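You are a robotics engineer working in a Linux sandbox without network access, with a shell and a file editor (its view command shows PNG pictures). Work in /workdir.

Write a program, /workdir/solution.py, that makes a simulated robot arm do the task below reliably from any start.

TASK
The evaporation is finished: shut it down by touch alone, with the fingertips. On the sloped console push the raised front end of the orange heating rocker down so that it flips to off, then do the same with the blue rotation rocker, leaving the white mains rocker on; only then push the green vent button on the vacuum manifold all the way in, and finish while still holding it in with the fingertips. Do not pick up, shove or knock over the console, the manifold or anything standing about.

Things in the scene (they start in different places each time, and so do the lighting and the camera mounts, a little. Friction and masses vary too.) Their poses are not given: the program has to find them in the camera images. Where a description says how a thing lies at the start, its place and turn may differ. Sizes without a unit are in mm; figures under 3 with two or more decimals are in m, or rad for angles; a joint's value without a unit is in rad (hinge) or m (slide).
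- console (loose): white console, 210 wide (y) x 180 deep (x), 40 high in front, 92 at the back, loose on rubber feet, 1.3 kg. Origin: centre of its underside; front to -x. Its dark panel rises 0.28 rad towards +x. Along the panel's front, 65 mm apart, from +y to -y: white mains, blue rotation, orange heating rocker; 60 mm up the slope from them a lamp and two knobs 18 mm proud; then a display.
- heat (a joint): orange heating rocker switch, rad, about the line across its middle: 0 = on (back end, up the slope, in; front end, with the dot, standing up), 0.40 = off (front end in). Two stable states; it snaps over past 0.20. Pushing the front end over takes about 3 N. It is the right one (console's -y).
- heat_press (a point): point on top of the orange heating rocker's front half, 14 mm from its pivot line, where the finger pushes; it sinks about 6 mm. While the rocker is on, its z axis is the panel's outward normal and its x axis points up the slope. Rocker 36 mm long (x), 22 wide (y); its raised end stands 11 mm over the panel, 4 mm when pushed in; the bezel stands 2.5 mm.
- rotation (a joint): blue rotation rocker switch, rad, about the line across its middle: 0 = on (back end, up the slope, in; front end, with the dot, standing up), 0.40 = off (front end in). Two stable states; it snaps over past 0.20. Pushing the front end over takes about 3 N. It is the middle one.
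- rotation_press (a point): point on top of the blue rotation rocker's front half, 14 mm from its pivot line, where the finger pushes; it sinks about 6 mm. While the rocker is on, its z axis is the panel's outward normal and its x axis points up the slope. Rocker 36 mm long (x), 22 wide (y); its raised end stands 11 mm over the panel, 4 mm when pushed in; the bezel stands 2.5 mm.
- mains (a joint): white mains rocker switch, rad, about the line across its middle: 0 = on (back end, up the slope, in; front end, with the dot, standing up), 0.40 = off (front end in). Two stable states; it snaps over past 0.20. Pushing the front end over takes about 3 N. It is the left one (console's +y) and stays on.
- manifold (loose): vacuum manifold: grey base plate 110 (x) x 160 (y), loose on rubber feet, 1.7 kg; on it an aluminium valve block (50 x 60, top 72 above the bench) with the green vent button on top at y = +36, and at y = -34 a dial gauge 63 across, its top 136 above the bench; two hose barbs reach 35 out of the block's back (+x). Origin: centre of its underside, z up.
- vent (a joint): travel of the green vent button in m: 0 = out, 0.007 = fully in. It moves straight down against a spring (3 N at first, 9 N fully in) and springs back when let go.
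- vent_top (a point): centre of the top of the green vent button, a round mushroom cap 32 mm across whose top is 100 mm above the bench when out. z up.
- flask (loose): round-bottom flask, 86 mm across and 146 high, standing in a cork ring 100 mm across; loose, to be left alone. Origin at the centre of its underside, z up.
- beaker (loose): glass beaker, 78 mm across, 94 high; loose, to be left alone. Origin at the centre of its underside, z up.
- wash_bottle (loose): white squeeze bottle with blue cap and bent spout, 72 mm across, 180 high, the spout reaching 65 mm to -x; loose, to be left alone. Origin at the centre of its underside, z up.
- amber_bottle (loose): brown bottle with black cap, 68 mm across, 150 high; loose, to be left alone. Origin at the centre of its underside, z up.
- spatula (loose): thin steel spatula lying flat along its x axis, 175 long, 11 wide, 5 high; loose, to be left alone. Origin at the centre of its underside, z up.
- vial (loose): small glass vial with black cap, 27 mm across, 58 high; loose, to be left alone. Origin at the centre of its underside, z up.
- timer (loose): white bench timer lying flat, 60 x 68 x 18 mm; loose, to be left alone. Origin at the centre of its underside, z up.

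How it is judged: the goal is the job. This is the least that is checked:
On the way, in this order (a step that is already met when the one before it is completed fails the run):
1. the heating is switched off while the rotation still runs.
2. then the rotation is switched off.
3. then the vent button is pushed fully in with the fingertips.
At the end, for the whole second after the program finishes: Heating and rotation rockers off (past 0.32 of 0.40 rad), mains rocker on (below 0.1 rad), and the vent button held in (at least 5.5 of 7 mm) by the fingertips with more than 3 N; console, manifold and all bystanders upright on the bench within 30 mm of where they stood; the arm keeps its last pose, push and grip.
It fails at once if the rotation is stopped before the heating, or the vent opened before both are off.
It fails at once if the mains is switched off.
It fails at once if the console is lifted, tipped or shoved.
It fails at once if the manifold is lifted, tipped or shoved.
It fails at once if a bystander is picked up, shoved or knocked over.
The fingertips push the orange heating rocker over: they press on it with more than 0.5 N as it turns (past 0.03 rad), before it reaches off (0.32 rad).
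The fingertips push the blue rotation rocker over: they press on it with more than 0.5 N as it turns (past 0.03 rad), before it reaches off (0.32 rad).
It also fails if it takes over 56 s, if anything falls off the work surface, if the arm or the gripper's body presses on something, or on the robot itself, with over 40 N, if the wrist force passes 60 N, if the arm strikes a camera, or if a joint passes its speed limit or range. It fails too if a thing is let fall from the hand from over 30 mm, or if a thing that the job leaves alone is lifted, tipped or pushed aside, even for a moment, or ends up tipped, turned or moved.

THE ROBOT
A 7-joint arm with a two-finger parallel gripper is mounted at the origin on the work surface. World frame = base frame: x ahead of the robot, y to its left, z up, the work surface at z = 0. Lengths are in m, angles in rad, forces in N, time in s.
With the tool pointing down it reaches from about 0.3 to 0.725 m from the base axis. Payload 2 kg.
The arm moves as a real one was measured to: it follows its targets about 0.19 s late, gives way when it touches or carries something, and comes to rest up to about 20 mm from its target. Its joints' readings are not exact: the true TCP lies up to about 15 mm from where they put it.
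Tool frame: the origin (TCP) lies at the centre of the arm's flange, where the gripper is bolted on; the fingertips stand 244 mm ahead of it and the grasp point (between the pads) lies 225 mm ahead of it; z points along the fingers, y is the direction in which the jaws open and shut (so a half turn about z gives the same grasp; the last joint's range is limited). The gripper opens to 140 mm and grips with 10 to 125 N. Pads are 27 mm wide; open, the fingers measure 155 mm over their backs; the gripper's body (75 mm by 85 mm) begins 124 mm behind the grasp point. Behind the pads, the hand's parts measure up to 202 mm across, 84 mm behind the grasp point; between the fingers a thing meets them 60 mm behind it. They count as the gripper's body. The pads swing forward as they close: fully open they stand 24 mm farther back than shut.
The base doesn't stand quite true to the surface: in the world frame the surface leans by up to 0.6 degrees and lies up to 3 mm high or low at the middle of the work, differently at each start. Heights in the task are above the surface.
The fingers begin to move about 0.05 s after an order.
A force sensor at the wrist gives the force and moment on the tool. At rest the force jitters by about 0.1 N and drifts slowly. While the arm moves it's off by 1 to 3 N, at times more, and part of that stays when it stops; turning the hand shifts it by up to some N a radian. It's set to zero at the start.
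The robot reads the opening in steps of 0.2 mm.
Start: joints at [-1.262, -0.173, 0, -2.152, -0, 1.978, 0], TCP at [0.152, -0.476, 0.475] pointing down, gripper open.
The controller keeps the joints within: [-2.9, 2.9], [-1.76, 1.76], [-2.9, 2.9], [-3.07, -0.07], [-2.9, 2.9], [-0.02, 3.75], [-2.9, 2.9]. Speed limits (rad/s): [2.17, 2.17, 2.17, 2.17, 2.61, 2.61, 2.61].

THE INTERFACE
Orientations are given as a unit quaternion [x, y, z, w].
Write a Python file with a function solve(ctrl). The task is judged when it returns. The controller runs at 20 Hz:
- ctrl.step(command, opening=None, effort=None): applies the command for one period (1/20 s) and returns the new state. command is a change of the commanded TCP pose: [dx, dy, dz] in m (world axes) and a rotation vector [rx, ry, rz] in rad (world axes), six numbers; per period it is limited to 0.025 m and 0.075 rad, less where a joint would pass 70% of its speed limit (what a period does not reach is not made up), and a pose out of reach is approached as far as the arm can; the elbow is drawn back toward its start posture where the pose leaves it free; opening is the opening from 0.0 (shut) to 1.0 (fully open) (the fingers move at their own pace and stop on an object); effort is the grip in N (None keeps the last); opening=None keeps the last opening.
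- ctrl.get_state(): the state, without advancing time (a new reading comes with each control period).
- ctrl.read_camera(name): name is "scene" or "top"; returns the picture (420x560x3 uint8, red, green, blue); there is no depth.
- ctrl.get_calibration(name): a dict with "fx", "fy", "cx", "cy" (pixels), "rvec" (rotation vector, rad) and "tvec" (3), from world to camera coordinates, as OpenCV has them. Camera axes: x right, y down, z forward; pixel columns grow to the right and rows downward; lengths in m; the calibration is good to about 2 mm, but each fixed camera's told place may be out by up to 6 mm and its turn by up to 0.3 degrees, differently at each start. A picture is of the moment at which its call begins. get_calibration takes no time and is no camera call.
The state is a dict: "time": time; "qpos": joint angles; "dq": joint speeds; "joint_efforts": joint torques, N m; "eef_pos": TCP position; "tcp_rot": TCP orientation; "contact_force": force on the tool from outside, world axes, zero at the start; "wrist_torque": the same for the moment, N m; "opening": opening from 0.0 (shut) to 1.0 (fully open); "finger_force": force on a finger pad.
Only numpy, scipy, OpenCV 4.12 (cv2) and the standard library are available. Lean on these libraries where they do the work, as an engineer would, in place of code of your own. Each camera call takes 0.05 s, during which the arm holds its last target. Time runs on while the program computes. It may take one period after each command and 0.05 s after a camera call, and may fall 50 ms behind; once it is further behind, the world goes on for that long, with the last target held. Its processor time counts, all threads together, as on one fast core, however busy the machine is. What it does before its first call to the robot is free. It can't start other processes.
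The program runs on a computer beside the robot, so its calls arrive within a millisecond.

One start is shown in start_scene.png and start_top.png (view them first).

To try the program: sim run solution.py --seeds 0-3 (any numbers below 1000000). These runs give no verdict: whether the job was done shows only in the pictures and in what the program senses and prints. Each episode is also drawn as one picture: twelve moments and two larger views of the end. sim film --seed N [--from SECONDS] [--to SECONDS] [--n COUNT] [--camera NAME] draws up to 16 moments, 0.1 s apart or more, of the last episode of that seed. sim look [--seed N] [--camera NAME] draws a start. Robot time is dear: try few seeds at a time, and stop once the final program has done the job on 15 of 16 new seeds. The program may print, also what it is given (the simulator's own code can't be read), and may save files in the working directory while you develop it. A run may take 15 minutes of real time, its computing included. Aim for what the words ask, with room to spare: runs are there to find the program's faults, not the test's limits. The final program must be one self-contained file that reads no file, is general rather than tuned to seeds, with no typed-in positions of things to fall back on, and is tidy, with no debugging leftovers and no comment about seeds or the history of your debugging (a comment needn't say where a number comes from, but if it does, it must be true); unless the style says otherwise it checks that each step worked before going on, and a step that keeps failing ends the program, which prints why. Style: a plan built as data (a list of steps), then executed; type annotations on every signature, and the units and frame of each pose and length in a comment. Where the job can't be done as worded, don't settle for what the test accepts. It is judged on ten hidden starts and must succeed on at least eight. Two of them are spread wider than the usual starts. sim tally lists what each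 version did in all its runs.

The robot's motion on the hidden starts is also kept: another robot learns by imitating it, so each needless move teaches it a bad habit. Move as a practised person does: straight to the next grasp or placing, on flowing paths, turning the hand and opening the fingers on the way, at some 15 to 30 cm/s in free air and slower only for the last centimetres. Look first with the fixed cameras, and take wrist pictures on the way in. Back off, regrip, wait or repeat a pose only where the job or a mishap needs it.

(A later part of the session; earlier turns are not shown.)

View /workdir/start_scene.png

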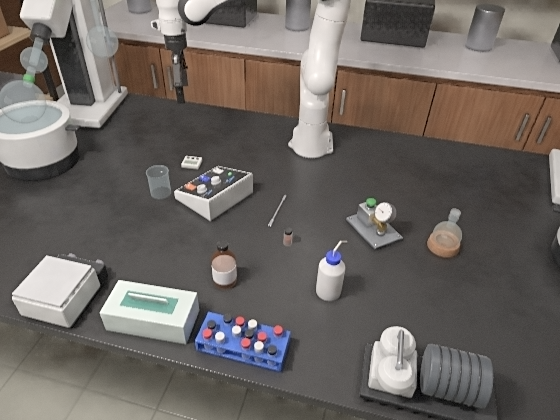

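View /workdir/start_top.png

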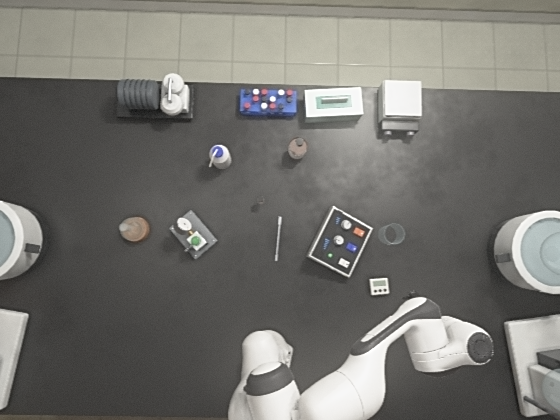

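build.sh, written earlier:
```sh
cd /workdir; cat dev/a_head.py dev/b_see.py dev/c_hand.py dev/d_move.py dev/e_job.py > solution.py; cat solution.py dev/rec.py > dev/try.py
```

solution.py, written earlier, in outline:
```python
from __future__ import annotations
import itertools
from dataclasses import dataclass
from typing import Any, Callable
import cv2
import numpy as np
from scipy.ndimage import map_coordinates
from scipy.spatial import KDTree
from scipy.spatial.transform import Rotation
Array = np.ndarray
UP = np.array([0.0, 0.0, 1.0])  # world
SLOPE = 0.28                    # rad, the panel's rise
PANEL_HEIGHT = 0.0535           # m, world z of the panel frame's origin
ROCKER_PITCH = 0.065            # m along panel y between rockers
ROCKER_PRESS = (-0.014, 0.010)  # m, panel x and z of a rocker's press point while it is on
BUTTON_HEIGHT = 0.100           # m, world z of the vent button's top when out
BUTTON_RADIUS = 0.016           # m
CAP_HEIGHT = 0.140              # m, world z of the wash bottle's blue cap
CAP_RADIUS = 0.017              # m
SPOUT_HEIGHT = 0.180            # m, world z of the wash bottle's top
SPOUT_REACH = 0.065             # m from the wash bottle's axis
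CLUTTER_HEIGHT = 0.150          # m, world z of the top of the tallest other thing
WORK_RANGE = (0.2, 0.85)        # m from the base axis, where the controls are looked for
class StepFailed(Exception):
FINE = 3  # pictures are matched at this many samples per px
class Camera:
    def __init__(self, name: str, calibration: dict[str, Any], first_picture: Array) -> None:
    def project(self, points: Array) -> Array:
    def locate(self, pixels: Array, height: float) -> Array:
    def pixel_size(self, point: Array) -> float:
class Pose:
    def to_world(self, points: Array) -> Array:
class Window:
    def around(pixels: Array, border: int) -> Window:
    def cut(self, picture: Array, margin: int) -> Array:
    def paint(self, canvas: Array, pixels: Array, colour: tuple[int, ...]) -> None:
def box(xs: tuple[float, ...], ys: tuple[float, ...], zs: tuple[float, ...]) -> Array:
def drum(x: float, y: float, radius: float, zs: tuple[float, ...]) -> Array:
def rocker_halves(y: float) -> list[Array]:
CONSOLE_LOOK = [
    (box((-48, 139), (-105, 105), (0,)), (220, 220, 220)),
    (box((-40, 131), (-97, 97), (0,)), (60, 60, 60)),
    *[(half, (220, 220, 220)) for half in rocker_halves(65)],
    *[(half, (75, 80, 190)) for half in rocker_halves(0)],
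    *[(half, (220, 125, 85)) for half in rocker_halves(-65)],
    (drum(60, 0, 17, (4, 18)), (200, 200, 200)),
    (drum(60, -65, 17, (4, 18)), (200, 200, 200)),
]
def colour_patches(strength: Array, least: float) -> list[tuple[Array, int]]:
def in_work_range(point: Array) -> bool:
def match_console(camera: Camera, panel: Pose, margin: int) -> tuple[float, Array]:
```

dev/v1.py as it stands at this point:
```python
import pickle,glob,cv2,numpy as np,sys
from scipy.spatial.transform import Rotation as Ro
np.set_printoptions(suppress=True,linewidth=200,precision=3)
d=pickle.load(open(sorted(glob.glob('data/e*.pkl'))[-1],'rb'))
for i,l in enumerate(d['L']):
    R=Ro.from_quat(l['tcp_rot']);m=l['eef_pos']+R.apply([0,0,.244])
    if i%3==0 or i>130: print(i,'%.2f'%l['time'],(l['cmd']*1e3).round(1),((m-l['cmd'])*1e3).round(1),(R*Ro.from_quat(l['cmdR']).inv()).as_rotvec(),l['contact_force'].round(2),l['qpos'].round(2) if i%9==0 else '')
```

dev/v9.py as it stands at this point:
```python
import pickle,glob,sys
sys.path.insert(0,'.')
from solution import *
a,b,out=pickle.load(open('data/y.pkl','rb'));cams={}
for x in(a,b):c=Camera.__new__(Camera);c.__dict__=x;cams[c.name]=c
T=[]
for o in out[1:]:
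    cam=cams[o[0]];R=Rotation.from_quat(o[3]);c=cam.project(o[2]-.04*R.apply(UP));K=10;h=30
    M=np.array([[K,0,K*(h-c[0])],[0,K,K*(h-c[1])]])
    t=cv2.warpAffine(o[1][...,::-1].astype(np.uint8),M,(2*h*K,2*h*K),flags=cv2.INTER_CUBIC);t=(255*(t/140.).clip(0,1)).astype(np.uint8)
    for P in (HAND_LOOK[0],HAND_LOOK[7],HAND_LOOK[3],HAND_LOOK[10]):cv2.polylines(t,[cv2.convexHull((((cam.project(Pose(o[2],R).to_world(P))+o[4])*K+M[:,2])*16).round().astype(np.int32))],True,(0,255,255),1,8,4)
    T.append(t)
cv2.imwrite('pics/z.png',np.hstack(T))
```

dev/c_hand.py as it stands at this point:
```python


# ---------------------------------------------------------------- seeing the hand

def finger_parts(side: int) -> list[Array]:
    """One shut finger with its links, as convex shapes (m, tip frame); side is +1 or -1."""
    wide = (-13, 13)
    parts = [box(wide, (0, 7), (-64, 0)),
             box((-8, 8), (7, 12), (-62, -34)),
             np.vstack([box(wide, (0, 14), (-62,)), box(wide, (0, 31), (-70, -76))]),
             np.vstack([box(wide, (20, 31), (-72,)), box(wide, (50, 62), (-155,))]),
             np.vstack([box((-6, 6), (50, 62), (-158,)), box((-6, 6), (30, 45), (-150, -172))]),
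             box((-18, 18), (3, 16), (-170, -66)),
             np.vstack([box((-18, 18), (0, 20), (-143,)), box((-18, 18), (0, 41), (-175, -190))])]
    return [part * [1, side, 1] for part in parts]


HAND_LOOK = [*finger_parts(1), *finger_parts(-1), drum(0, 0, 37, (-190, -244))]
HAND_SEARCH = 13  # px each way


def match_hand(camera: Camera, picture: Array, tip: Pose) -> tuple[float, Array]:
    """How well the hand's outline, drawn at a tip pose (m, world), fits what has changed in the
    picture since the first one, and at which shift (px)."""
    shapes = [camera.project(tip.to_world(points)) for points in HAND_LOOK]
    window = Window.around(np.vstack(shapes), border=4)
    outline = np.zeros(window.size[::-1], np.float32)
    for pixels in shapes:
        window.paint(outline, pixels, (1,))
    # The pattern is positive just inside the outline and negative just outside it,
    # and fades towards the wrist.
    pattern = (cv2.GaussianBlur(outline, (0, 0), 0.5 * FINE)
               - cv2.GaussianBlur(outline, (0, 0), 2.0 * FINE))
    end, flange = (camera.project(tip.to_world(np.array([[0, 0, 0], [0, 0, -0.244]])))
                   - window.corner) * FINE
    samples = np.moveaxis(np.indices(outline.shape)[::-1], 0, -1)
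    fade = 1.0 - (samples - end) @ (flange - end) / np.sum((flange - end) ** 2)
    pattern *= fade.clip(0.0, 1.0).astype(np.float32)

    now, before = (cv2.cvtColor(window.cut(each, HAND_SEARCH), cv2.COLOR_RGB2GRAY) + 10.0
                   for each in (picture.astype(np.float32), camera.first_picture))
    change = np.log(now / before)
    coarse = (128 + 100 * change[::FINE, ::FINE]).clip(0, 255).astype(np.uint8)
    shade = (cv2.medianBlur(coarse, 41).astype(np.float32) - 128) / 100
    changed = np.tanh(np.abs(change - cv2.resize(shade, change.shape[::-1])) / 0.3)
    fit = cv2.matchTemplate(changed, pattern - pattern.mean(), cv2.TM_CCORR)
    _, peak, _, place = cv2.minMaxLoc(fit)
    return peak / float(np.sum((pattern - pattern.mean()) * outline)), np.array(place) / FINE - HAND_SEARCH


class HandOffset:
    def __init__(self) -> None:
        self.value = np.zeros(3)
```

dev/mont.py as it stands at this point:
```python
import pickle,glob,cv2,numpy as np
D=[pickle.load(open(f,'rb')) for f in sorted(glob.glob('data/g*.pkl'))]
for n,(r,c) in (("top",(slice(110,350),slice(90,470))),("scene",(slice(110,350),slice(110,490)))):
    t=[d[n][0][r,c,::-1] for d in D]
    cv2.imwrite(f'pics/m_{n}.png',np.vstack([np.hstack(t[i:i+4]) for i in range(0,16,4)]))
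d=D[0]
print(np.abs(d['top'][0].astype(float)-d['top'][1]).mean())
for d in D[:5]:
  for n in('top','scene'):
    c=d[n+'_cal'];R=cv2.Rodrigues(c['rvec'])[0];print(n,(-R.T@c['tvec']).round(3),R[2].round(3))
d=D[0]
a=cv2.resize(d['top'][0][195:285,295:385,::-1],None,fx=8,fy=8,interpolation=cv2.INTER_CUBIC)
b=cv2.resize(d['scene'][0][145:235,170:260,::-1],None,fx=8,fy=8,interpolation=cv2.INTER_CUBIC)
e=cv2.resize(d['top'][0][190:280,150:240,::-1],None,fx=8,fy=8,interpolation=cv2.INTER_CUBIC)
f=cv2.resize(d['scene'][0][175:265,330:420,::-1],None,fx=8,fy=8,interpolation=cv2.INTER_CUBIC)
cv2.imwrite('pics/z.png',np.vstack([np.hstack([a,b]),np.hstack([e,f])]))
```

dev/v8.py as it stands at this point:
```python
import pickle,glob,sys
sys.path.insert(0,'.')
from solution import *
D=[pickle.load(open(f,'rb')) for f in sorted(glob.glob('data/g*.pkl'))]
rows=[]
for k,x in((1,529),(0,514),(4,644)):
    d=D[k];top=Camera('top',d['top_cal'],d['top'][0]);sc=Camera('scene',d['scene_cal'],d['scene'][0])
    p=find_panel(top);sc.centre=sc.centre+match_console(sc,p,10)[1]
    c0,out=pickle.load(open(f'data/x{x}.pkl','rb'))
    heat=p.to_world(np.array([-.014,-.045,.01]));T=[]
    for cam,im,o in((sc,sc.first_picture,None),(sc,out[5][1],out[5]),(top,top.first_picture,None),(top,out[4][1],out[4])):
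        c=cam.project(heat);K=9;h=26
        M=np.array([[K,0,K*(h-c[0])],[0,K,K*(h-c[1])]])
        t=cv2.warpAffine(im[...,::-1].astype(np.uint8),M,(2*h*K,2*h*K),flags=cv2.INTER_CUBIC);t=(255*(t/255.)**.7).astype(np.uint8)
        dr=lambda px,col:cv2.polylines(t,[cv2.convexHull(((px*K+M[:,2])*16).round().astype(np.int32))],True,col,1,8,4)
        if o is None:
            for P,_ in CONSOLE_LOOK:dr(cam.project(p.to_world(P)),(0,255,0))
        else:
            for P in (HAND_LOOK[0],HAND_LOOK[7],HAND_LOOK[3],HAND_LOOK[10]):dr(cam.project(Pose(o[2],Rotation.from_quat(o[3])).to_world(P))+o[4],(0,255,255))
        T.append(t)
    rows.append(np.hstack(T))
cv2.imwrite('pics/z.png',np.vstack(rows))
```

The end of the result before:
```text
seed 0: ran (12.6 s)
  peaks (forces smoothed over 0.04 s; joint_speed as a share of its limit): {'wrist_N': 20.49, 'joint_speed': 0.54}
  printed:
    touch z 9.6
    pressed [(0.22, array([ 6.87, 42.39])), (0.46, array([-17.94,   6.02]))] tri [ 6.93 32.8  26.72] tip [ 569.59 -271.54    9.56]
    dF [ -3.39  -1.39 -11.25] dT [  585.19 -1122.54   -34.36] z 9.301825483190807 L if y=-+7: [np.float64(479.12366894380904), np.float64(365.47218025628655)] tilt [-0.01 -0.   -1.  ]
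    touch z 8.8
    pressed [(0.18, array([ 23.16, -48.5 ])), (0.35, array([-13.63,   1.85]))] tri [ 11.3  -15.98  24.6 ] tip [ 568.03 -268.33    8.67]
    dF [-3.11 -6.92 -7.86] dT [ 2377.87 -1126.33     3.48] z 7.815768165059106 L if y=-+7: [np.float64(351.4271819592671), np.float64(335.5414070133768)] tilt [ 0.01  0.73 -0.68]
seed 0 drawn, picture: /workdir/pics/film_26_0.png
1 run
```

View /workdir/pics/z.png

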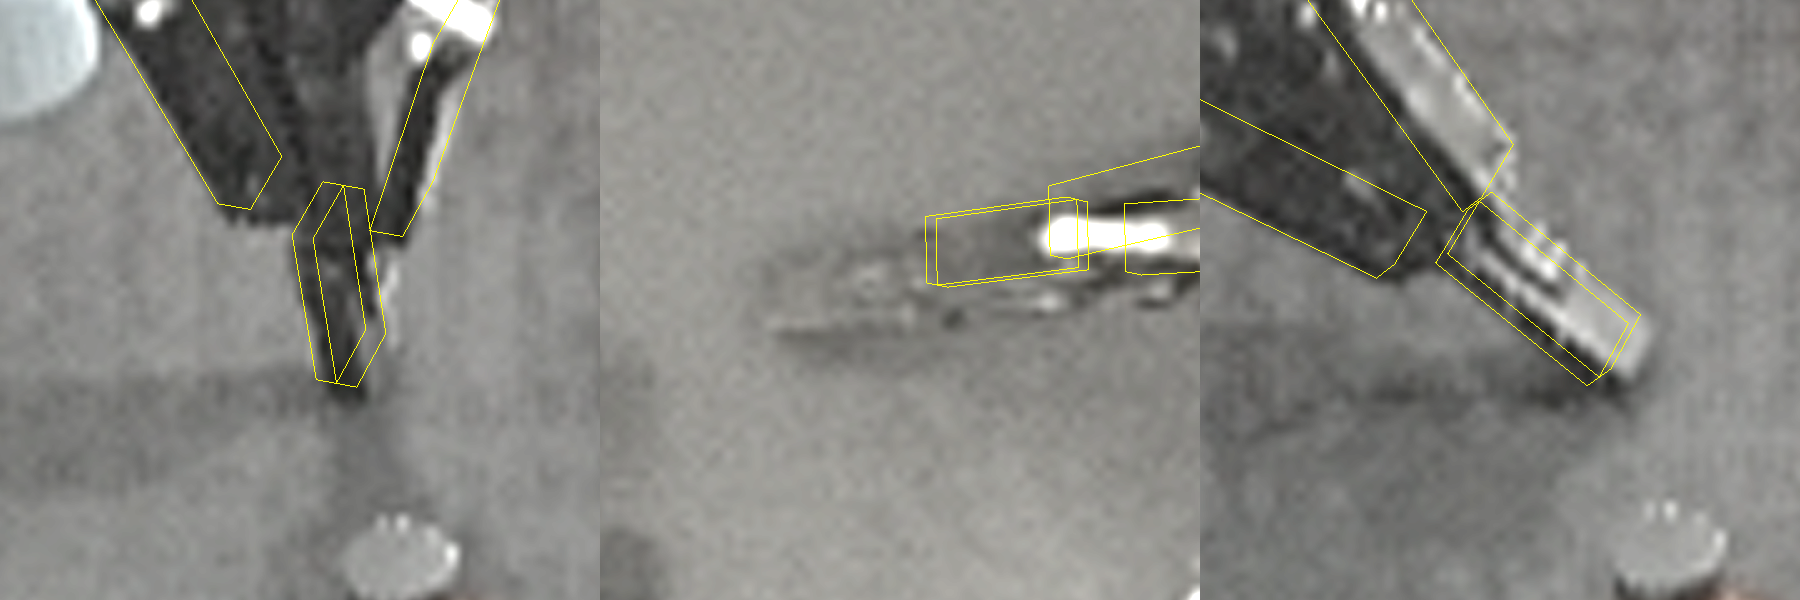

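```bash
cd /workdir; cat > dev/frames.py <<'E'
import pickle,glob,sys
sys.path.insert(0,'.')
import solution as S
from solution import *
def load():
    F=[]
    for f in sorted(glob.glob('data/r*.pkl')+glob.glob('data/e*.pkl')):
        d=pickle.load(open(f,'rb'))
        if 'ev' not in d: d['I']=[x[1:] for x in d['I']]
        cams={n:Camera(n,d['cal'][n],im) for n,s,im in d['I'][:2]}
        p=find_panel(cams['top']);cams['scene'].centre+=match_console(cams['scene'],p,10)[1]
        for n,s,im in d['I'][2:]:
            R=Rotation.from_quat(s['tcp_rot']);m=s['eef_pos']+R.apply([0,0,.244])
            if n=='scene' and m[2]>.1:F.append((f,cams[n],im,Pose(m,R)))
    return F
E
cat > dev/fit.py <<'E'
exec(open('dev/frames.py').read())
F=load();print(len(F));T=[]
for f,cam,im,tip in F:
    sc,sh=match_hand(cam,im,tip)
    a,b=cam.project(tip.to_world(np.array([[0,0,0],[0,0,-.2]])));u=(a-b)/np.linalg.norm(a-b);v=np.array([u[1],-u[0]]);K=3.
    # straighten: rows along the axis
    A=np.c_[v/(K*2),u/(K*2)];o=a+sh-A@np.array([110,400])
    g=lambda x:cv2.warpAffine(x.astype(np.float32),np.c_[A,o],(220,450),flags=cv2.INTER_CUBIC|cv2.WARP_INVERSE_MAP)
    t=(128+200*np.log((g(im).clip(0)+10)/(g(cam.first_picture).clip(0)+10))).clip(0,255).astype(np.uint8)[...,::-1].copy()
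    mk=np.zeros(t.shape[:2],np.uint8)
    for P in HAND_LOOK:cv2.fillConvexPoly(mk,cv2.convexHull((((cam.project(tip.to_world(P))+sh-o)@np.linalg.inv(A).T)*16).round().astype(np.int32)),1,8,4)
    t[mk>cv2.erode(mk,None)]=(0,255,255);T.append(t)
T=T[:18]
cv2.imwrite('pics/z.png',np.vstack([np.hstack(T[:9]),np.hstack(T[9:])]))
E
python3 dev/fit.py
```

View /workdir/pics/z.png

```text
22
```

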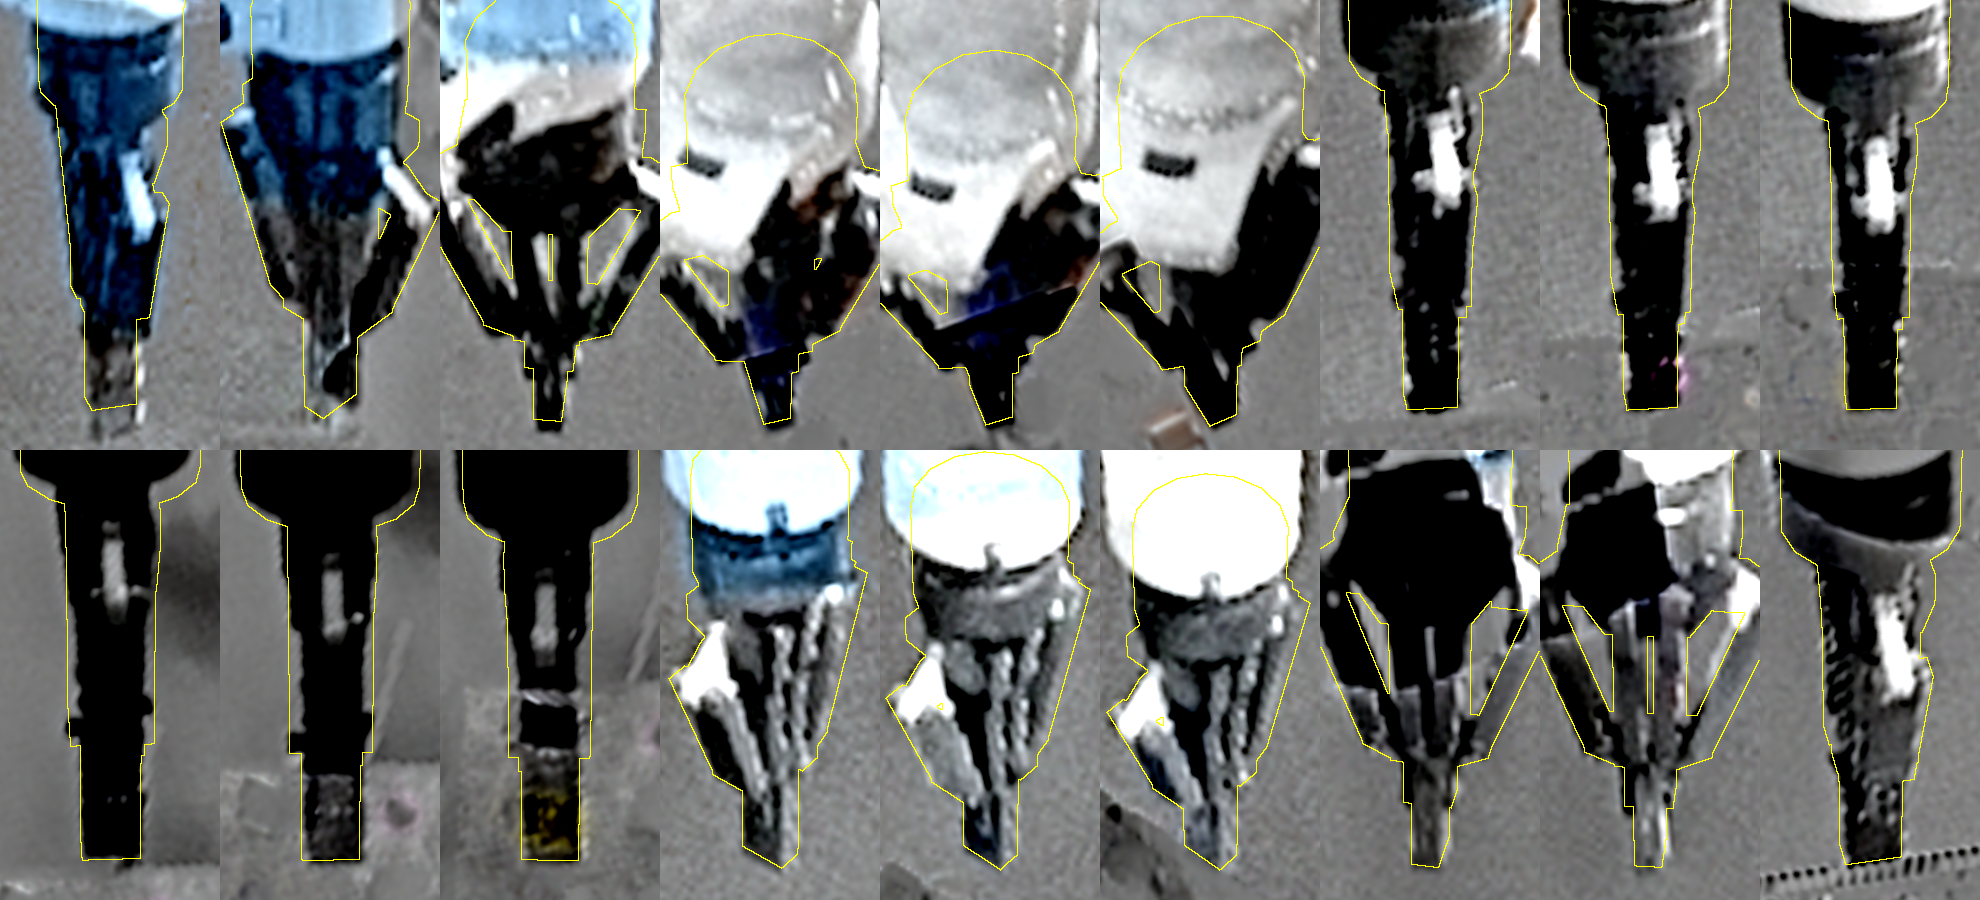

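```bash
cd /workdir; python3 - <<'E'
s=open('dev/c_hand.py').read()
a=s.index('def match_hand');b=s.index('class HandOffset')
s=s[:a]+'''def edge_field(grey: Array, half_contrast: float) -> Array:
    """Each sample's edge direction as a doubled angle, so that light-to-dark and dark-to-light
    agree; an edge of `half_contrast` (grey levels per px) counts half."""
    dx, dy = (cv2.Sobel(grey, cv2.CV_32F, *order, scale=FINE / 8) for order in ((1, 0), (0, 1)))
    slope = cv2.magnitude(dx, dy) + 1e-6
    scale = 1.0 / (slope * (slope + half_contrast))
    return cv2.merge([(dx * dx - dy * dy) * scale, 2 * dx * dy * scale])


def match_hand(camera: Camera, picture: Array, tip: Pose) -> tuple[float, Array]:
    """How well the hand's outline, drawn at a tip pose (m, world), fits what has changed in the
    picture since the first one (0 to 1), and at which shift (px)."""
    shapes = [camera.project(tip.to_world(points)) for points in HAND_LOOK]
    window = Window.around(np.vstack(shapes), border=3)
    outline = np.zeros(window.size[::-1], np.float32)
    for pixels in shapes:
        window.paint(outline, pixels, (1,))
    pattern = edge_field(cv2.GaussianBlur(outline, (0, 0), 0.5 * FINE), 1.0)

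    # The fingertips count most, the wrist not at all.
    end, flange = FINE * (camera.project(tip.to_world(np.outer([0, -TIP_LENGTH], UP)))
                          - window.corner)
    samples = np.dstack(np.indices(outline.shape)[::-1])
    back = (samples - end) @ (flange - end) / np.sum((flange - end) ** 2)
    weight = (1.0 - back).clip(0.0, 1.0) + BOOST * np.exp(-(back.clip(0.0) / 0.08) ** 2)
    pattern *= weight[..., None].astype(np.float32)

    change = cv2.cvtColor(window.cut(picture - camera.first_picture, HAND_SEARCH),
                          cv2.COLOR_RGB2GRAY)
    edges = edge_field(cv2.GaussianBlur(change, (0, 0), 0.4 * FINE), HC)
    _, peak, _, place = cv2.minMaxLoc(cv2.matchTemplate(edges, pattern, cv2.TM_CCORR))
    return peak / float(np.linalg.norm(pattern, axis=2).sum()), np.array(place) / FINE - HAND_SEARCH
BOOST=3;HC=10

'''+s[b:]
s=s.replace("box((-18, 18), (3, 16), (-170, -66))","box((-16, 16), (3, 16), (-170, -66))")
open('dev/c_hand.py','w').write(s)
E
sh dev/build.sh; python3 dev/fit.py; cp pics/z.png pics/z1.png; python3 dev/v6.py data/r*.pkl data/e*.pkl
cat > dev/x3.py <<'E'
exec(open('dev/frames.py').read())
np.set_printoptions(suppress=True,precision=1)
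D=[pickle.load(open(f,'rb')) for f in sorted(glob.glob('data/g*.pkl'))]
for k,x in((1,529),(0,514),(4,644)):
    d=D[k];cams={n:Camera(n,d[n+'_cal'],d[n][0]) for n in('top','scene')}
    c0,out=pickle.load(open(f'data/x{x}.pkl','rb'));cams['scene'].centre=c0
    for i in(0,2,4):
        A=np.zeros((3,3));b=np.zeros(3);r=[]
        for n,im,P,q,_ in out[i:i+2]:
            cam=cams[n];s,shift=match_hand(cam,im,Pose(P,Rotation.from_quat(q)))
            p=cam.locate(cam.project(P)+shift,P[2]);d=p-cam.origin;d/=np.linalg.norm(d)
            N=np.eye(3)-np.outer(d,d);A+=N;b+=N@(p-P);r.append((round(s,2),(p-P)[:2]*1e3))
        print(x,r,np.linalg.solve(A,b)*1e3)
E
python3 dev/x3.py
```

View /workdir/pics/z1.png

```text
22
data/r15702_74074.pkl [-4.7  1.7] [('heat', np.float64(-9.6)), ('heat', np.float64(-10.0)), ('heat', np.float64(-8.3))]
  2.0 0.058 [ 489.5 -325.   198.2] score 0.40 [6.7 1.3] xy if z=0 [ 2.7 22.7]
  2.3 0.041 [ 505.  -315.1  159.8] score 0.38 [ 1.3 -7.3] xy if z=0 [-38.8 -10.3]
  2.6 0.050 [ 511.3 -317.3  112.9] score 0.45 [6.7 1.3] xy if z=0 [ 2.3 23.1]
  4.1 0.046 [ 512.7 -315.6   67.5] score 0.45 [6.7 1.3] xy if z=0 [ 2.2 23.4]
  4.3 0.049 [ 512.9 -315.6   67.9] score 0.47 [6.7 1.3] xy if z=0 [ 2.2 23.4]
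  4.6 0.047 [ 518.2 -316.5   77.4] score 0.41 [7.  1.3] xy if z=0 [ 2.  24.3]
  6.2 0.048 [ 513.9 -313.6   68. ] score 0.46 [7.  1.3] xy if z=0 [ 1.9 24.4]
  6.4 0.053 [ 514.2 -313.7   68.2] score 0.41 [7. 1.] xy if z=0 [ 0.3 23.8]
  6.7 0.055 [ 524.4 -319.5   84.2] score 0.38 [7.  1.3] xy if z=0 [ 2.  24.2]
  9.5 0.050 [ 509.8 -309.1   68.4] score 0.36 [7.3 0.7] xy if z=0 [-1.5 24.3]
data/r15705_11281.pkl [-1.3 -3. ] [('heat', np.float64(-12.5)), ('rota', np.float64(-11.8)), ('rota', np.float64(-9.6)), ('rota', np.float64(-12.6))]
  3.4 0.059 [681.5  70.  207.7] score 0.47 [4.7 0.7] xy if z=0 [ 0.2 12.8]
  3.6 0.062 [701.6  86.9 159.5] score 0.42 [4.3 0.3] xy if z=0 [-1.  11.8]
  4.0 0.058 [711.6  86.8 109.8] score 0.39 [ 2.  -3.7] xy if z=0 [-15.2   2.8]
  6.2 0.046 [659.6  63.1  96.2] score 0.44 [ 0.3 -7. ] xy if z=0 [-29.1  -4.8]
  8.2 0.045 [666.3  57.7  94.5] score 0.47 [ 0. -8.] xy if z=0 [-32.9  -6.7]
  10.3 0.055 [663.9  62.7  96.2] score 0.47 [ 0. -8.] xy if z=0 [-33.   -6.6]
  12.4 0.051 [647.1  65.1  69.7] score 0.43 [ -1.3 -10.7] xy if z=0 [-44.2 -12.8]
data/r15708_49368.pkl [1. 2.] [('heat', np.float64(-2.7)), ('rota', np.float64(-4.2)), ('vent', np.float64(-5.1))]
  2.0 0.043 [ 414.  -177.3  208.1] score 0.27 [ -0.3 -13. ] xy if z=0 [-74.  -22.8]
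  2.4 0.045 [ 427.3 -159.2  168.1] score 0.23 [ -0.7 -12. ] xy if z=0 [-65.9 -21. ]
  2.6 0.041 [ 439.2 -154.2  116.7] score 0.26 [ -1.7 -11.3] xy if z=0 [-59.8 -22.7]
  5.4 0.039 [ 484.2 -180.1   90.4] score 0.31 [ 1.7 -0.7] xy if z=0 [-4.5  4.3]
  9.2 0.051 [492.   78.5 186.3] score 0.31 [ 1.  -0.7] xy if z=0 [-3.9  2.4]
  9.6 0.056 [495.9 115.8 154.5] score 0.25 [ 0.7 -1.3] xy if z=0 [-6.8  1.1]
  12.4 0.056 [496.8 125.   97.6] score 0.29 [ 0.  -1.7] xy if z=0 [-7.9 -1.1]
data/r15718_54382.pkl [ 2.  -1.3] [('heat', np.float64(-9.1)), ('rota', np.float64(-9.9)), ('vent', np.float64(-4.8))]
  3.5 0.041 [618.6 142.5 208.3] score 0.31 [2.7 1. ] xy if z=0 [2.8 7.8]
  3.8 0.038 [634.7 164.5 161.9] score 0.28 [3.  1.3] xy if z=0 [3.8 8.9]
  4.0 0.038 [645.  165.8 111.8] score 0.44 [3.  1.7] xy if z=0 [5.  9.2]
  6.5 0.038 [592.9 140.8  93.7] score 0.38 [2.7 1.3] xy if z=0 [4.1 8.5]
  10.2 0.036 [ 468.9 -272.3  192.3] score 0.34 [3.3 4. ] xy if z=0 [18.8 17.8]
  10.5 0.036 [ 457.  -313.6  161.7] score 0.30 [3.  3.7] xy if z=0 [17.4 16.8]
  13.7 0.033 [ 460.  -325.5   97.3] score 0.49 [3.  3.3] xy if z=0 [15.3 16.4]
data/e1799215090.352.pkl [ 0.7 -4.7] []
  1.2 0.045 [ 284.9 -231.8  242.3] score 0.33 [ 1.  -0.7] xy if z=0 [-5.   1.9]
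  1.8 0.047 [365.6 -20.3 227.8] score 0.26 [2.7 2.7] xy if z=0 [12.9 11.5]
  2.4 0.041 [447.2 170.8 193.7] score 0.40 [2.7 1.3] xy if z=0 [4.7 8.7]
  3.0 0.041 [479.3 259.  129.8] score 0.37 [2. 1.] xy if z=0 [3.3 6.3]
  4.1 0.037 [478.  257.9 103.6] score 0.43 [2.7 1. ] xy if z=0 [2.8 8.4]
  5.4 0.039 [554.3 372.5  96.2] score 0.48 [2.3 1. ] xy if z=0 [2.7 6.8]
  6.8 0.042 [540.1 369.4  83.2] score 0.38 [2.  0.7] xy if z=0 [1.5 5.9]
  7.4 0.038 [536.8 368.5  74. ] score 0.33 [2.  1.3] xy if z=0 [4.4 6. ]
  8.0 0.038 [535.5 368.2  69.3] score 0.27 [2. 1.] xy if z=0 [2.9 6. ]
  9.2 0.037 [534.1 367.8  63.6] score 0.28 [2.  1.3] xy if z=0 [4.4 6.1]
  10.8 0.039 [551.3 368.6 123.4] score 0.50 [2.  1.3] xy if z=0 [4.4 5.8]
529 [(0.31, array([-2.4,  3.6])), (0.47, array([7.9, 4.1]))] [-1.3  5.6 -8.2]
529 [(0.35, array([-2.4,  2.3])), (0.51, array([7.9, 4.1]))] [-1.3  5.  -8.4]
529 [(0.39, array([-6.2,  3.5])), (0.53, array([4.5, 6.1]))] [-5.1  6.6 -9.1]
514 [(0.33, array([-5.7, 18.5])), (0.31, array([ 2.7, 20.9]))] [-5.  17.3 -6.3]
514 [(0.32, array([-7. , 19.8])), (0.3, array([ 1.1, 20.3]))] [-6.  17.8 -5.8]
514 [(0.24, array([-17.3,  27.3])), (0.27, array([ 0.7, 21.7]))] [-14.2  19.8 -13. ]
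644 [(0.39, array([6.2, 8.8])), (0.36, array([5.4, 8.4]))] [6.  8.6 0.7]
644 [(0.36, array([3.6, 8.7])), (0.38, array([5.6, 7.5]))] [ 4.   8.1 -1.3]
644 [(0.24, array([29.9, -0.4])), (0.2, array([ 23.2, -10.5]))] [29.  -5.6  7. ]
```

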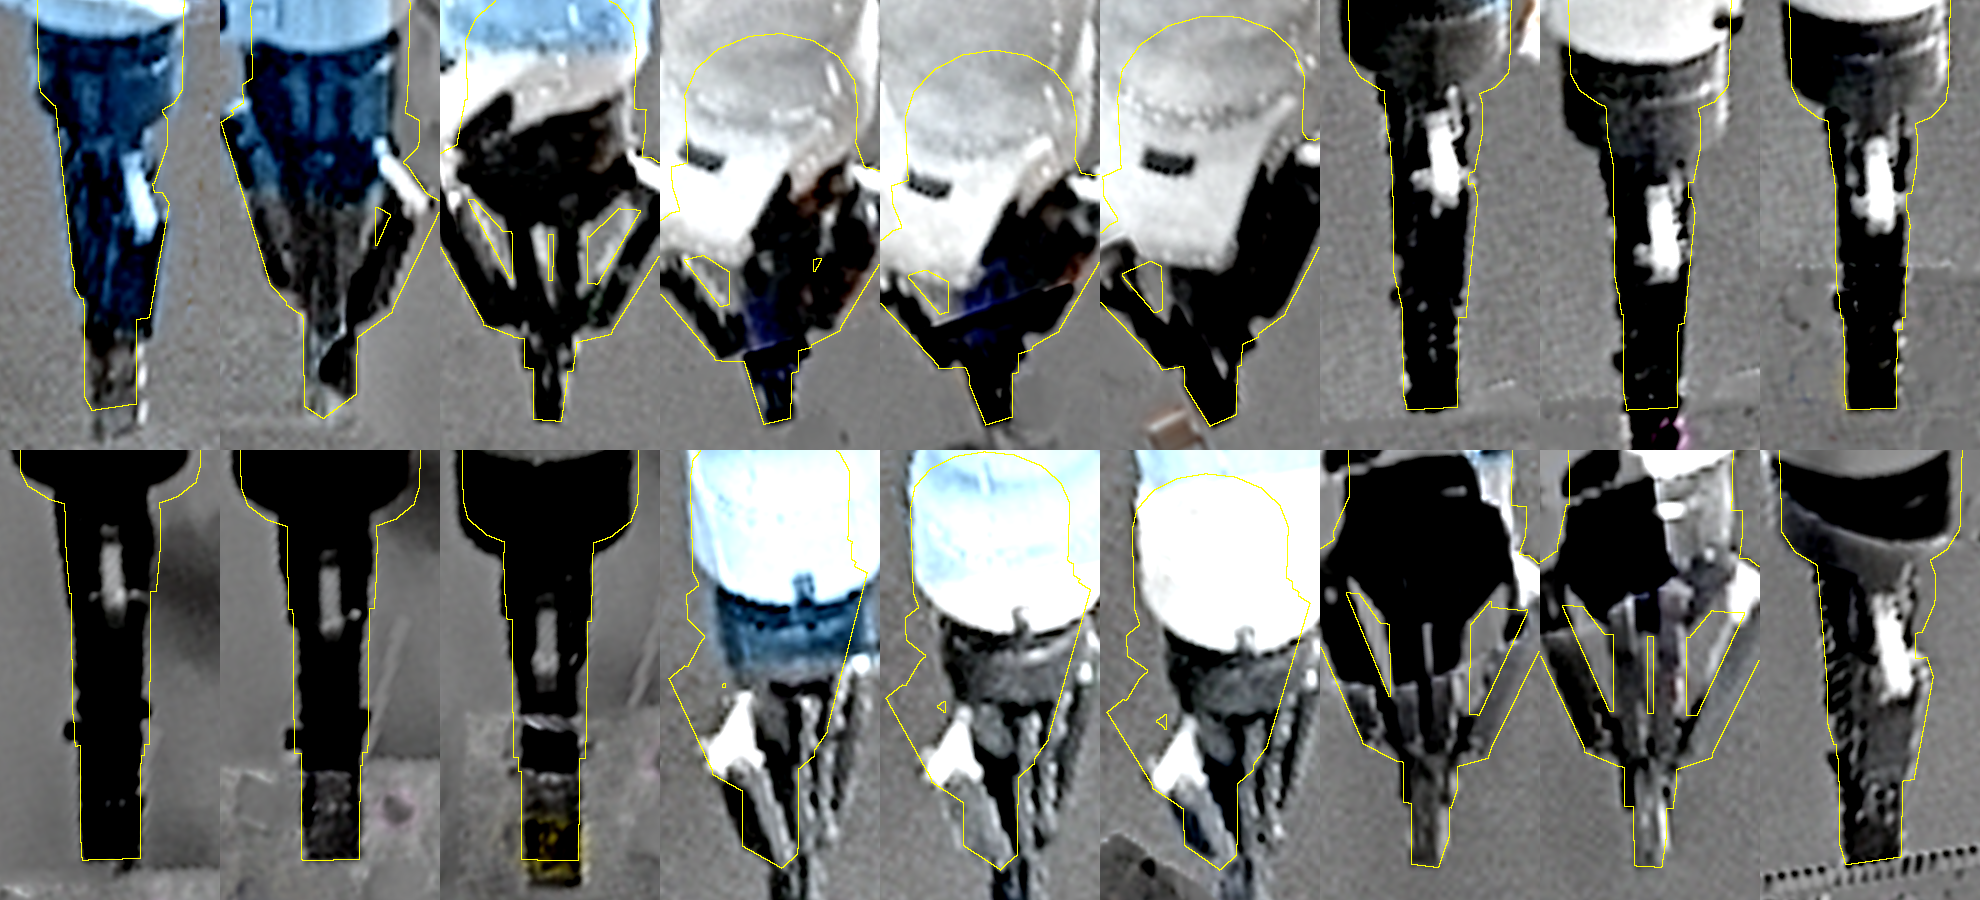

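```bash
cd /workdir; cat > dev/hop.py <<'E'
exec(open('dev/frames.py').read())
np.set_printoptions(suppress=True,linewidth=200,precision=1)
d=pickle.load(open(glob.glob('data/r*_%s.pkl'%sys.argv[1])[-1],'rb'))
s=d['I'][1][1];P=s['eef_pos'].copy();R=Rotation.from_quat(s['tcp_rot']);e=d['ev']
for l in d['L']:
    P=P+l['cmd'][:3];R=Rotation.from_rotvec(l['cmd'][3:])*R;Rm=Rotation.from_quat(l['tcp_rot'])
    if e[0]['t1']-.1<l['time']<e[1]['t1']:
        print('%.2f'%l['time'],(P+R.apply(.244*UP)-e[1]['point'])*1e3,(l['eef_pos']+Rm.apply(.244*UP)-e[1]['point'])*1e3,'flange err',(l['eef_pos']-P)*1e3,'rot',(Rm*R.inv()).as_rotvec()*1e3,l['dq']*1e2)
E
python3 dev/hop.py 54382
cat > dev/btn.py <<'E'
exec(open('dev/frames.py').read())
np.set_printoptions(suppress=True,linewidth=200,precision=1)
for f in sorted(glob.glob('data/g*.pkl')):
    d=pickle.load(open(f,'rb'));top,sc=(Camera(n,d[n+'_cal'],d[n][0]) for n in('top','scene'))
    p=find_panel(top);sc.centre=sc.centre+match_console(sc,p,10)[1];b=find_button(top,p);u=sc.project(b)
    r,g,bl=cv2.split(cv2.GaussianBlur(sc.first_picture,(0,0),.7))
    print([(c-u,round(a*sc.pixel_size(b)**2/(np.pi*.016**2),2)) for c,a in colour_patches(g-np.maximum(r,bl),12) if np.linalg.norm(c-u)<12])
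E
python3 dev/btn.py
```

```text
5.35 [58.4 36.9 -7. ] [55.7 31.6  4.6] flange err [-0.3 -1.4 12.2] rot [-18.6  12.8  -9. ] [ 5.2  2.6 -6.7 -3.5  4.8  6.5 -3.5]
5.40 [58.4 36.9 -9. ] [55.6 31.9  2.8] flange err [-0.4 -1.2 12.4] rot [-17.9  12.9  -9.1] [ 4.1  1.6 -6.   0.8  6.5  2.  -4.6]
5.45 [58.4 36.9 -5.1] [55.8 31.9  2.9] flange err [-0.3 -1.6  8.5] rot [-16.4  12.6  -9. ] [ 1.2  0.  -3.8  0.2  5.2  0.5 -5. ]
5.50 [58.4 36.9  0.3] [55.8 31.9  2.9] flange err [-0.2 -2.   3.1] rot [-14.7  12.6  -9. ] [ 1.4 -0.2 -4.1  0.1  5.9 -0.5 -4.4]
5.55 [58.4 36.9  6.9] [55.9 31.9  2.9] flange err [-0.2 -2.3 -3.7] rot [-13.2  12.7  -9.1] [ 1.7 -0.4 -3.4 -0.2  4.7 -0.  -3.1]
5.60 [58.4 36.9 14.2] [56.  31.9  3.1] flange err [ -0.1  -2.5 -10.8] rot [-12.5  12.4  -9.3] [ 2.4 -1.  -3.7 -0.2  2.8 -0.1 -1. ]
5.65 [58.4 36.9 21.4] [56.2 31.8  3.3] flange err [ -0.1  -2.5 -17.7] rot [-12.8  12.   -9.6] [ 3.6 -1.3 -4.8 -0.1  1.1  0.4  0.2]
5.70 [58.4 36.9 26.9] [56.4 31.9  3.7] flange err [ -0.1  -2.3 -22.8] rot [-13.6  11.2  -9.7] [ 4.6 -2.1 -4.6  0.7  2.   0.1 -0. ]
5.75 [58.2 36.8 31. ] [57.1 32.4  4.9] flange err [  0.4  -1.6 -25.6] rot [-13.4   9.3 -10. ] [ 4.9 -3.5 -3.8  3.5  3.6  0.  -0. ]
5.80 [57.  36.  34.3] [58.4 33.2  7.1] flange err [  2.1  -0.2 -26.6] rot [-12.8   5.4 -10.4] [ 5.2 -6.2 -3.8  4.4  3.6  0.  -0. ]
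5.85 [54.6 34.6 37. ] [60.1 34.1 10.3] flange err [  4.9   1.9 -25.9] rot [-12.1   0.3 -10.7] [ 4.9 -8.8 -3.6  3.8  4.1 -2.8 -0.4]
5.90 [49.9 32.3 40.3] [61.3 34.6 14.1] flange err [  9.8   4.6 -25.3] rot [-11.7  -3.8 -10.9] [  3.9 -11.9  -3.8   1.4   4.8  -5.8  -0.1]
5.95 [44.1 29.2 42.8] [61.8 34.7 18.3] flange err [ 15.5   7.7 -23.6] rot [-11.5  -6.7 -11.3] [  2.8 -13.8  -4.1  -0.    4.8  -9.3  -0.2]
6.00 [36.9 25.3 44.6] [61.7 34.4 22.7] flange err [ 22.2  11.2 -20.9] rot [-11.2  -8.2 -12. ] [  1.  -16.1  -4.5  -1.9   5.6 -10.1  -0.2]
6.05 [28.4 20.7 45.4] [61.3 33.6 27. ] flange err [ 29.7  14.9 -17.3] rot [-10.6  -9.8 -13.2] [  0.1 -21.5  -6.1 -12.9   8.2  -5.1  -4.4]
6.10 [19.6 15.9 45.3] [59.6 31.9 30.7] flange err [ 36.5  18.  -13.6] rot [-10.4 -11.4 -13.8] [  0.1 -28.9  -9.1 -27.8  10.6  -0.   -9.9]
6.15 [11.4 11.6 44.6] [55.9 29.5 33.5] flange err [ 41.1  19.9 -10. ] rot [-10.7 -10.8 -13.1] [  0.  -36.1 -12.  -42.3  12.5  -0.1 -14.7]
6.20 [ 4.1  7.8 43.3] [49.8 26.3 35.5] flange err [43.3 20.8 -6.9] rot [-11.5  -7.2 -11.2] [ -2.4 -42.1 -11.8 -54.4  13.4   0.  -18.3]
6.25 [-1.9  4.6 41.6] [41.8 22.6 36.8] flange err [42.9 20.5 -4.1] rot [-12.3  -1.2  -8.7] [ -5.2 -45.4 -10.3 -62.6  13.5   0.1 -19.9]
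6.30 [-6.3  2.1 39.6] [33.  18.5 37.5] flange err [40.2 19.1 -1.5] rot [-12.9   5.7  -6.3] [ -6.9 -46.6  -8.6 -67.2  12.6   5.5 -20.5]
6.35 [-9.2  0.3 37.1] [24.5 14.2 37.7] flange err [35.9 16.8  1. ] rot [-13.4  10.5  -4.8] [ -8.  -44.6  -7.7 -68.2  11.7  12.2 -20.4]
6.40 [-10.8  -0.8  34.3] [16.9 10.  37.2] flange err [30.5 13.9  3.2] rot [-14.   13.6  -4.2] [ -7.7 -40.6  -6.9 -65.2  10.2  16.2 -18.8]
6.45 [-11.1  -1.1  31.4] [10.1  6.1 36.2] flange err [24.6 10.6  5. ] rot [-14.8  15.5  -4. ] [ -5.4 -34.   -6.6 -57.4   8.3  18.  -17. ]
6.50 [-10.5  -0.9  28.6] [ 4.4  2.9 34.5] flange err [18.6  7.3  6.2] rot [-15.8  16.7  -4.1] [ -3.8 -26.3  -6.  -49.    6.5  18.9 -13.4]
6.60 [-8.9 -0.  24.4] [-3.3 -1.3 29.8] flange err [9.4 2.8 5.8] rot [-17.9  17.7  -4.7] [ -0.3  -9.9  -3.3 -28.2   2.8  16.7  -6.7]
6.65 [-7.   0.9 22.7] [-5.6 -2.1 27.2] flange err [5.4 1.2 4.9] rot [-18.6  18.3  -4.8] [ -0.   -3.6  -0.8 -18.8   1.7  13.7  -3.7]
6.70 [-5.3  1.7 21.4] [-6.9 -2.3 24.7] flange err [2.4 0.2 3.7] rot [-19.   18.4  -5.1] [  0.2   0.5  -0.1 -13.2   0.8  13.6  -2.1]
6.75 [-3.8  2.2 21.1] [-7.7 -2.5 22.5] flange err [ 0.  -0.4  1.9] rot [-19.3  18.2  -5.7] [ 0.1  0.1 -0.2 -9.8  0.3 10.7 -0.7]
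6.80 [-2.5  2.6 19.8] [-8.2 -2.6 21.1] flange err [-1.9 -0.9  1.7] rot [-19.7  17.9  -6.2] [ 0.1  0.2 -0.3 -5.5  0.3  6.5 -0.1]
6.85 [-1.3  3.  18.6] [-8.2 -2.6 20.4] flange err [-3.3 -1.3  2.3] rot [-19.9  17.5  -6.7] [ 0.4  1.3 -0.3 -0.5  0.1  3.2 -0.2]
6.90 [-0.2  3.3 17.3] [-7.8 -2.6 20. ] flange err [-4.2 -1.6  3.2] rot [-19.8  16.6  -7. ] [ 0.2  1.   0.1 -0.1  0.3  3.8  0.2]
6.95 [ 0.8  3.7 16.1] [-7.3 -2.4 19.7] flange err [-4.9 -1.8  4.2] rot [-19.7  15.4  -7.4] [ 0.8  1.7  0.1 -0.   0.3  4.1  0. ]
7.00 [ 1.6  3.9 14.8] [-6.9 -2.2 19.1] flange err [-5.5 -1.9  4.9] rot [-19.6  14.5  -7.6] [ 1.3  2.7 -0.2 -0.1  0.2  4.1 -0. ]
7.05 [ 2.3  4.2 13.6] [-6.5 -1.9 18.3] flange err [-6.1 -1.8  5.3] rot [-19.6  13.8  -7.7] [ 2.6  3.3 -1.2 -0.1  0.5  4.6  0.1]
7.10 [ 3.   4.3 12.3] [-6.2 -1.6 17.2] flange err [-6.6 -1.7  5.5] rot [-19.8  13.5  -7.9] [ 2.8  4.4 -2.1  0.2  0.   5.  -0.1]
7.15 [ 3.7  4.5 11.1] [-6.  -1.3 15.9] flange err [-7.  -1.5  5.5] rot [-19.9  13.3  -8.1] [ 3.5  4.8 -2.8  0.2  0.5  5.2 -0.2]
7.20 [4.3 4.5 9.8] [-5.8 -1.1 14.4] flange err [-7.5 -1.3  5.3] rot [-20.2  13.4  -8.3] [ 3.6  5.2 -2.3  0.1  0.3  5.4 -0.1]
7.25 [5.  4.6 8.6] [-5.6 -0.9 12.9] flange err [-7.9 -1.1  5. ] rot [-20.4  13.6  -8.5] [ 4.   5.2 -3.3 -0.1  0.6  5.1 -0.6]
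7.30 [5.6 4.7 7.3] [-5.4 -0.7 11.3] flange err [-8.4 -0.9  4.7] rot [-20.6  13.8  -8.7] [ 3.1  5.2 -3.1 -0.4  0.7  5.  -1. ]
7.35 [6.2 4.7 6.1] [-5.2 -0.6  9.9] flange err [-8.8 -0.8  4.5] rot [-20.7  14.1  -8.8] [ 2.7  4.6 -3.2  2.2  0.5  1.  -1.2]
7.40 [6.8 4.7 4.8] [-5.1 -0.7  9.1] flange err [-9.1 -0.9  5. ] rot [-20.8  14.8  -8.8] [ 2.5  3.5 -2.9  2.   1.5  0.  -1. ]
7.45 [6.8 4.7 2.8] [-5.1 -0.7  8.6] flange err [-8.9 -1.   6.4] rot [-20.6  15.4  -9. ] [ 2.3  2.8 -2.6  1.   1.3  0.3 -0.9]
7.50 [6.8 4.7 0.8] [-5.1 -0.7  8. ] flange err [-8.7 -1.   7.7] rot [-20.5  16.1  -8.9] [ 2.1  3.2 -2.8  1.4  1.1 -0.  -1.1]
7.55 [ 6.8  4.7 -1.2] [-5.1 -0.6  7.1] flange err [-8.6 -1.   8.9] rot [-20.3  16.9  -8.8] [ 2.6  3.9 -2.4  0.8  1.4  1.4 -1.4]
7.60 [ 6.8  4.7 -3.2] [-5.2 -0.5  6. ] flange err [-8.5 -0.9  9.7] rot [-20.   17.5  -8.6] [ 2.8  5.  -2.3  0.1  1.9  3.2 -1.8]
[(array([0.7, 1.3]), 1.28)]
[(array([-0.3,  1.5]), 1.23)]
[(array([ 2. , -0.9]), 1.43)]
[(array([-1.1,  1.7]), 0.95)]
[(array([0.7, 3. ]), 1.46)]
[(array([0.2, 0.7]), 1.4)]
[(array([0.2, 0.5]), 1.02)]
[(array([-0.7,  1.9]), 1.09)]
[(array([0.2, 0.8]), 1.49)]
[(array([-0.6,  1.2]), 1.23)]
[(array([-1.2,  1.1]), 1.01)]
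[(array([-0.4,  1.6]), 1.28)]
[(array([0.1, 2.3]), 1.48)]
[(array([-0.3,  1.2]), 1.39)]
[(array([-0.3,  1.3]), 1.42)]
[(array([-0.5,  2.9]), 1.49)]
```

```bash
cd /workdir; cat > dev/pid.py <<'E'
import numpy as np, itertools
G=np.array(list(itertools.product([0,.5,1,1.5,2,3],[0,.05,.1,.15,.25],[0,1,2,3,5,8])));kp,kd,ki=G.T
def sim(f,mu,tau,delay,D,T,u0,lagr=.33):
    n=len(G);x=np.zeros(n);v=np.zeros(n);I=np.full(n,u0);l=np.zeros(2);ep=np.zeros(n);q=[I.copy()]*delay;E=[];U=[];u=I.copy()
    for k in range(int((T+1.1)/.05)):
        s=min(1,k*.05/T);r=D*s*s*(3-2*s)
        if not(T-.45<k*.05<T and k%3==0):
            e=l[1]-x;I=I+ki*e*.05;u=r+I+kp*e+kd*(e-ep)/.05;ep=e
        U.append(u-r)
        for j in range(10):
            q.append(u);uu=q.pop(0);F=uu-x-tau*v
            vn=v+F/mu*.005;v=np.sign(vn)*np.maximum(0,abs(vn)-f/mu*.005);x=x+v*.005
        l[0]+=lagr*(r-l[0]);l[1]+=lagr*(l[0]-l[1]);E.append(x-D)
    E=np.array(E);return abs(E[-12:]).max(0),E.max(0),abs(np.diff(U,2,axis=0)).mean(0)
R=np.array([sim(f,mu,tau,dl,D,T,u0*f) for f in(2,5,9) for mu,tau in((.006,.12),(.017,.17),(.025,.16)) for dl in(4,10) for D,T in((65,.9),(15,.9),(300,1.8)) for u0 in(-1,1)])
c=R[:,0].mean(0)+.3*R[:,0].max(0)
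for i in np.argsort(c)[:14]:print(G[i],'err mean %.1f max %.1f over %.1f rough %.2f'%(R[:,0,i].mean(),R[:,0,i].max(),R[:,1,i].max(),R[:,2,i].max()))
for g in([0,0,2],[1,.1,2],[1.5,.15,2],[1.5,.15,3]):
    i=np.where((G==g).all(1))[0][0];print(G[i],'err mean %.1f max %.1f over %.1f rough %.2f'%(R[:,0,i].mean(),R[:,0,i].max(),R[:,1,i].max(),R[:,2,i].max()))
E
python3 dev/pid.py
```

```text
[1.5 0.1 8. ] err mean 1.6 max 4.1 over 0.4 rough 4.75
[2.   0.05 5.  ] err mean 1.6 max 4.5 over 1.1 rough 4.12
[1.   0.15 8.  ] err mean 1.6 max 4.3 over 0.4 rough 6.27
[1.5 0.  5. ] err mean 1.7 max 4.4 over 2.3 rough 2.01
[1.5  0.05 8.  ] err mean 1.6 max 4.8 over 1.8 rough 2.22
[2.   0.05 3.  ] err mean 1.7 max 4.4 over 0.1 rough 3.53
[0.5  0.15 8.  ] err mean 1.7 max 4.5 over 1.5 rough 3.02
[1.  0.1 8. ] err mean 1.8 max 4.3 over 0.9 rough 2.01
[1.5 0.1 5. ] err mean 1.8 max 4.2 over -0.0 rough 4.23
[1.   0.05 8.  ] err mean 1.8 max 4.5 over 2.3 rough 1.63
[1.5  0.05 5.  ] err mean 1.8 max 4.5 over 0.1 rough 1.91
[2. 0. 2.] err mean 1.8 max 5.0 over 1.7 rough 2.57
[1.   0.15 5.  ] err mean 1.9 max 4.8 over 0.0 rough 6.07
[0.5 0.1 8. ] err mean 1.9 max 4.9 over 2.6 rough 1.48
[0. 0. 2.] err mean 3.5 max 9.8 over 5.7 rough 1.17
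[1.  0.1 2. ] err mean 2.3 max 6.7 over 0.4 rough 1.79
[1.5  0.15 2.  ] err mean 2.4 max 21.8 over 18.6 rough 28.84
[1.5  0.15 3.  ] err mean 2.4 max 24.7 over 22.5 rough 33.80
```

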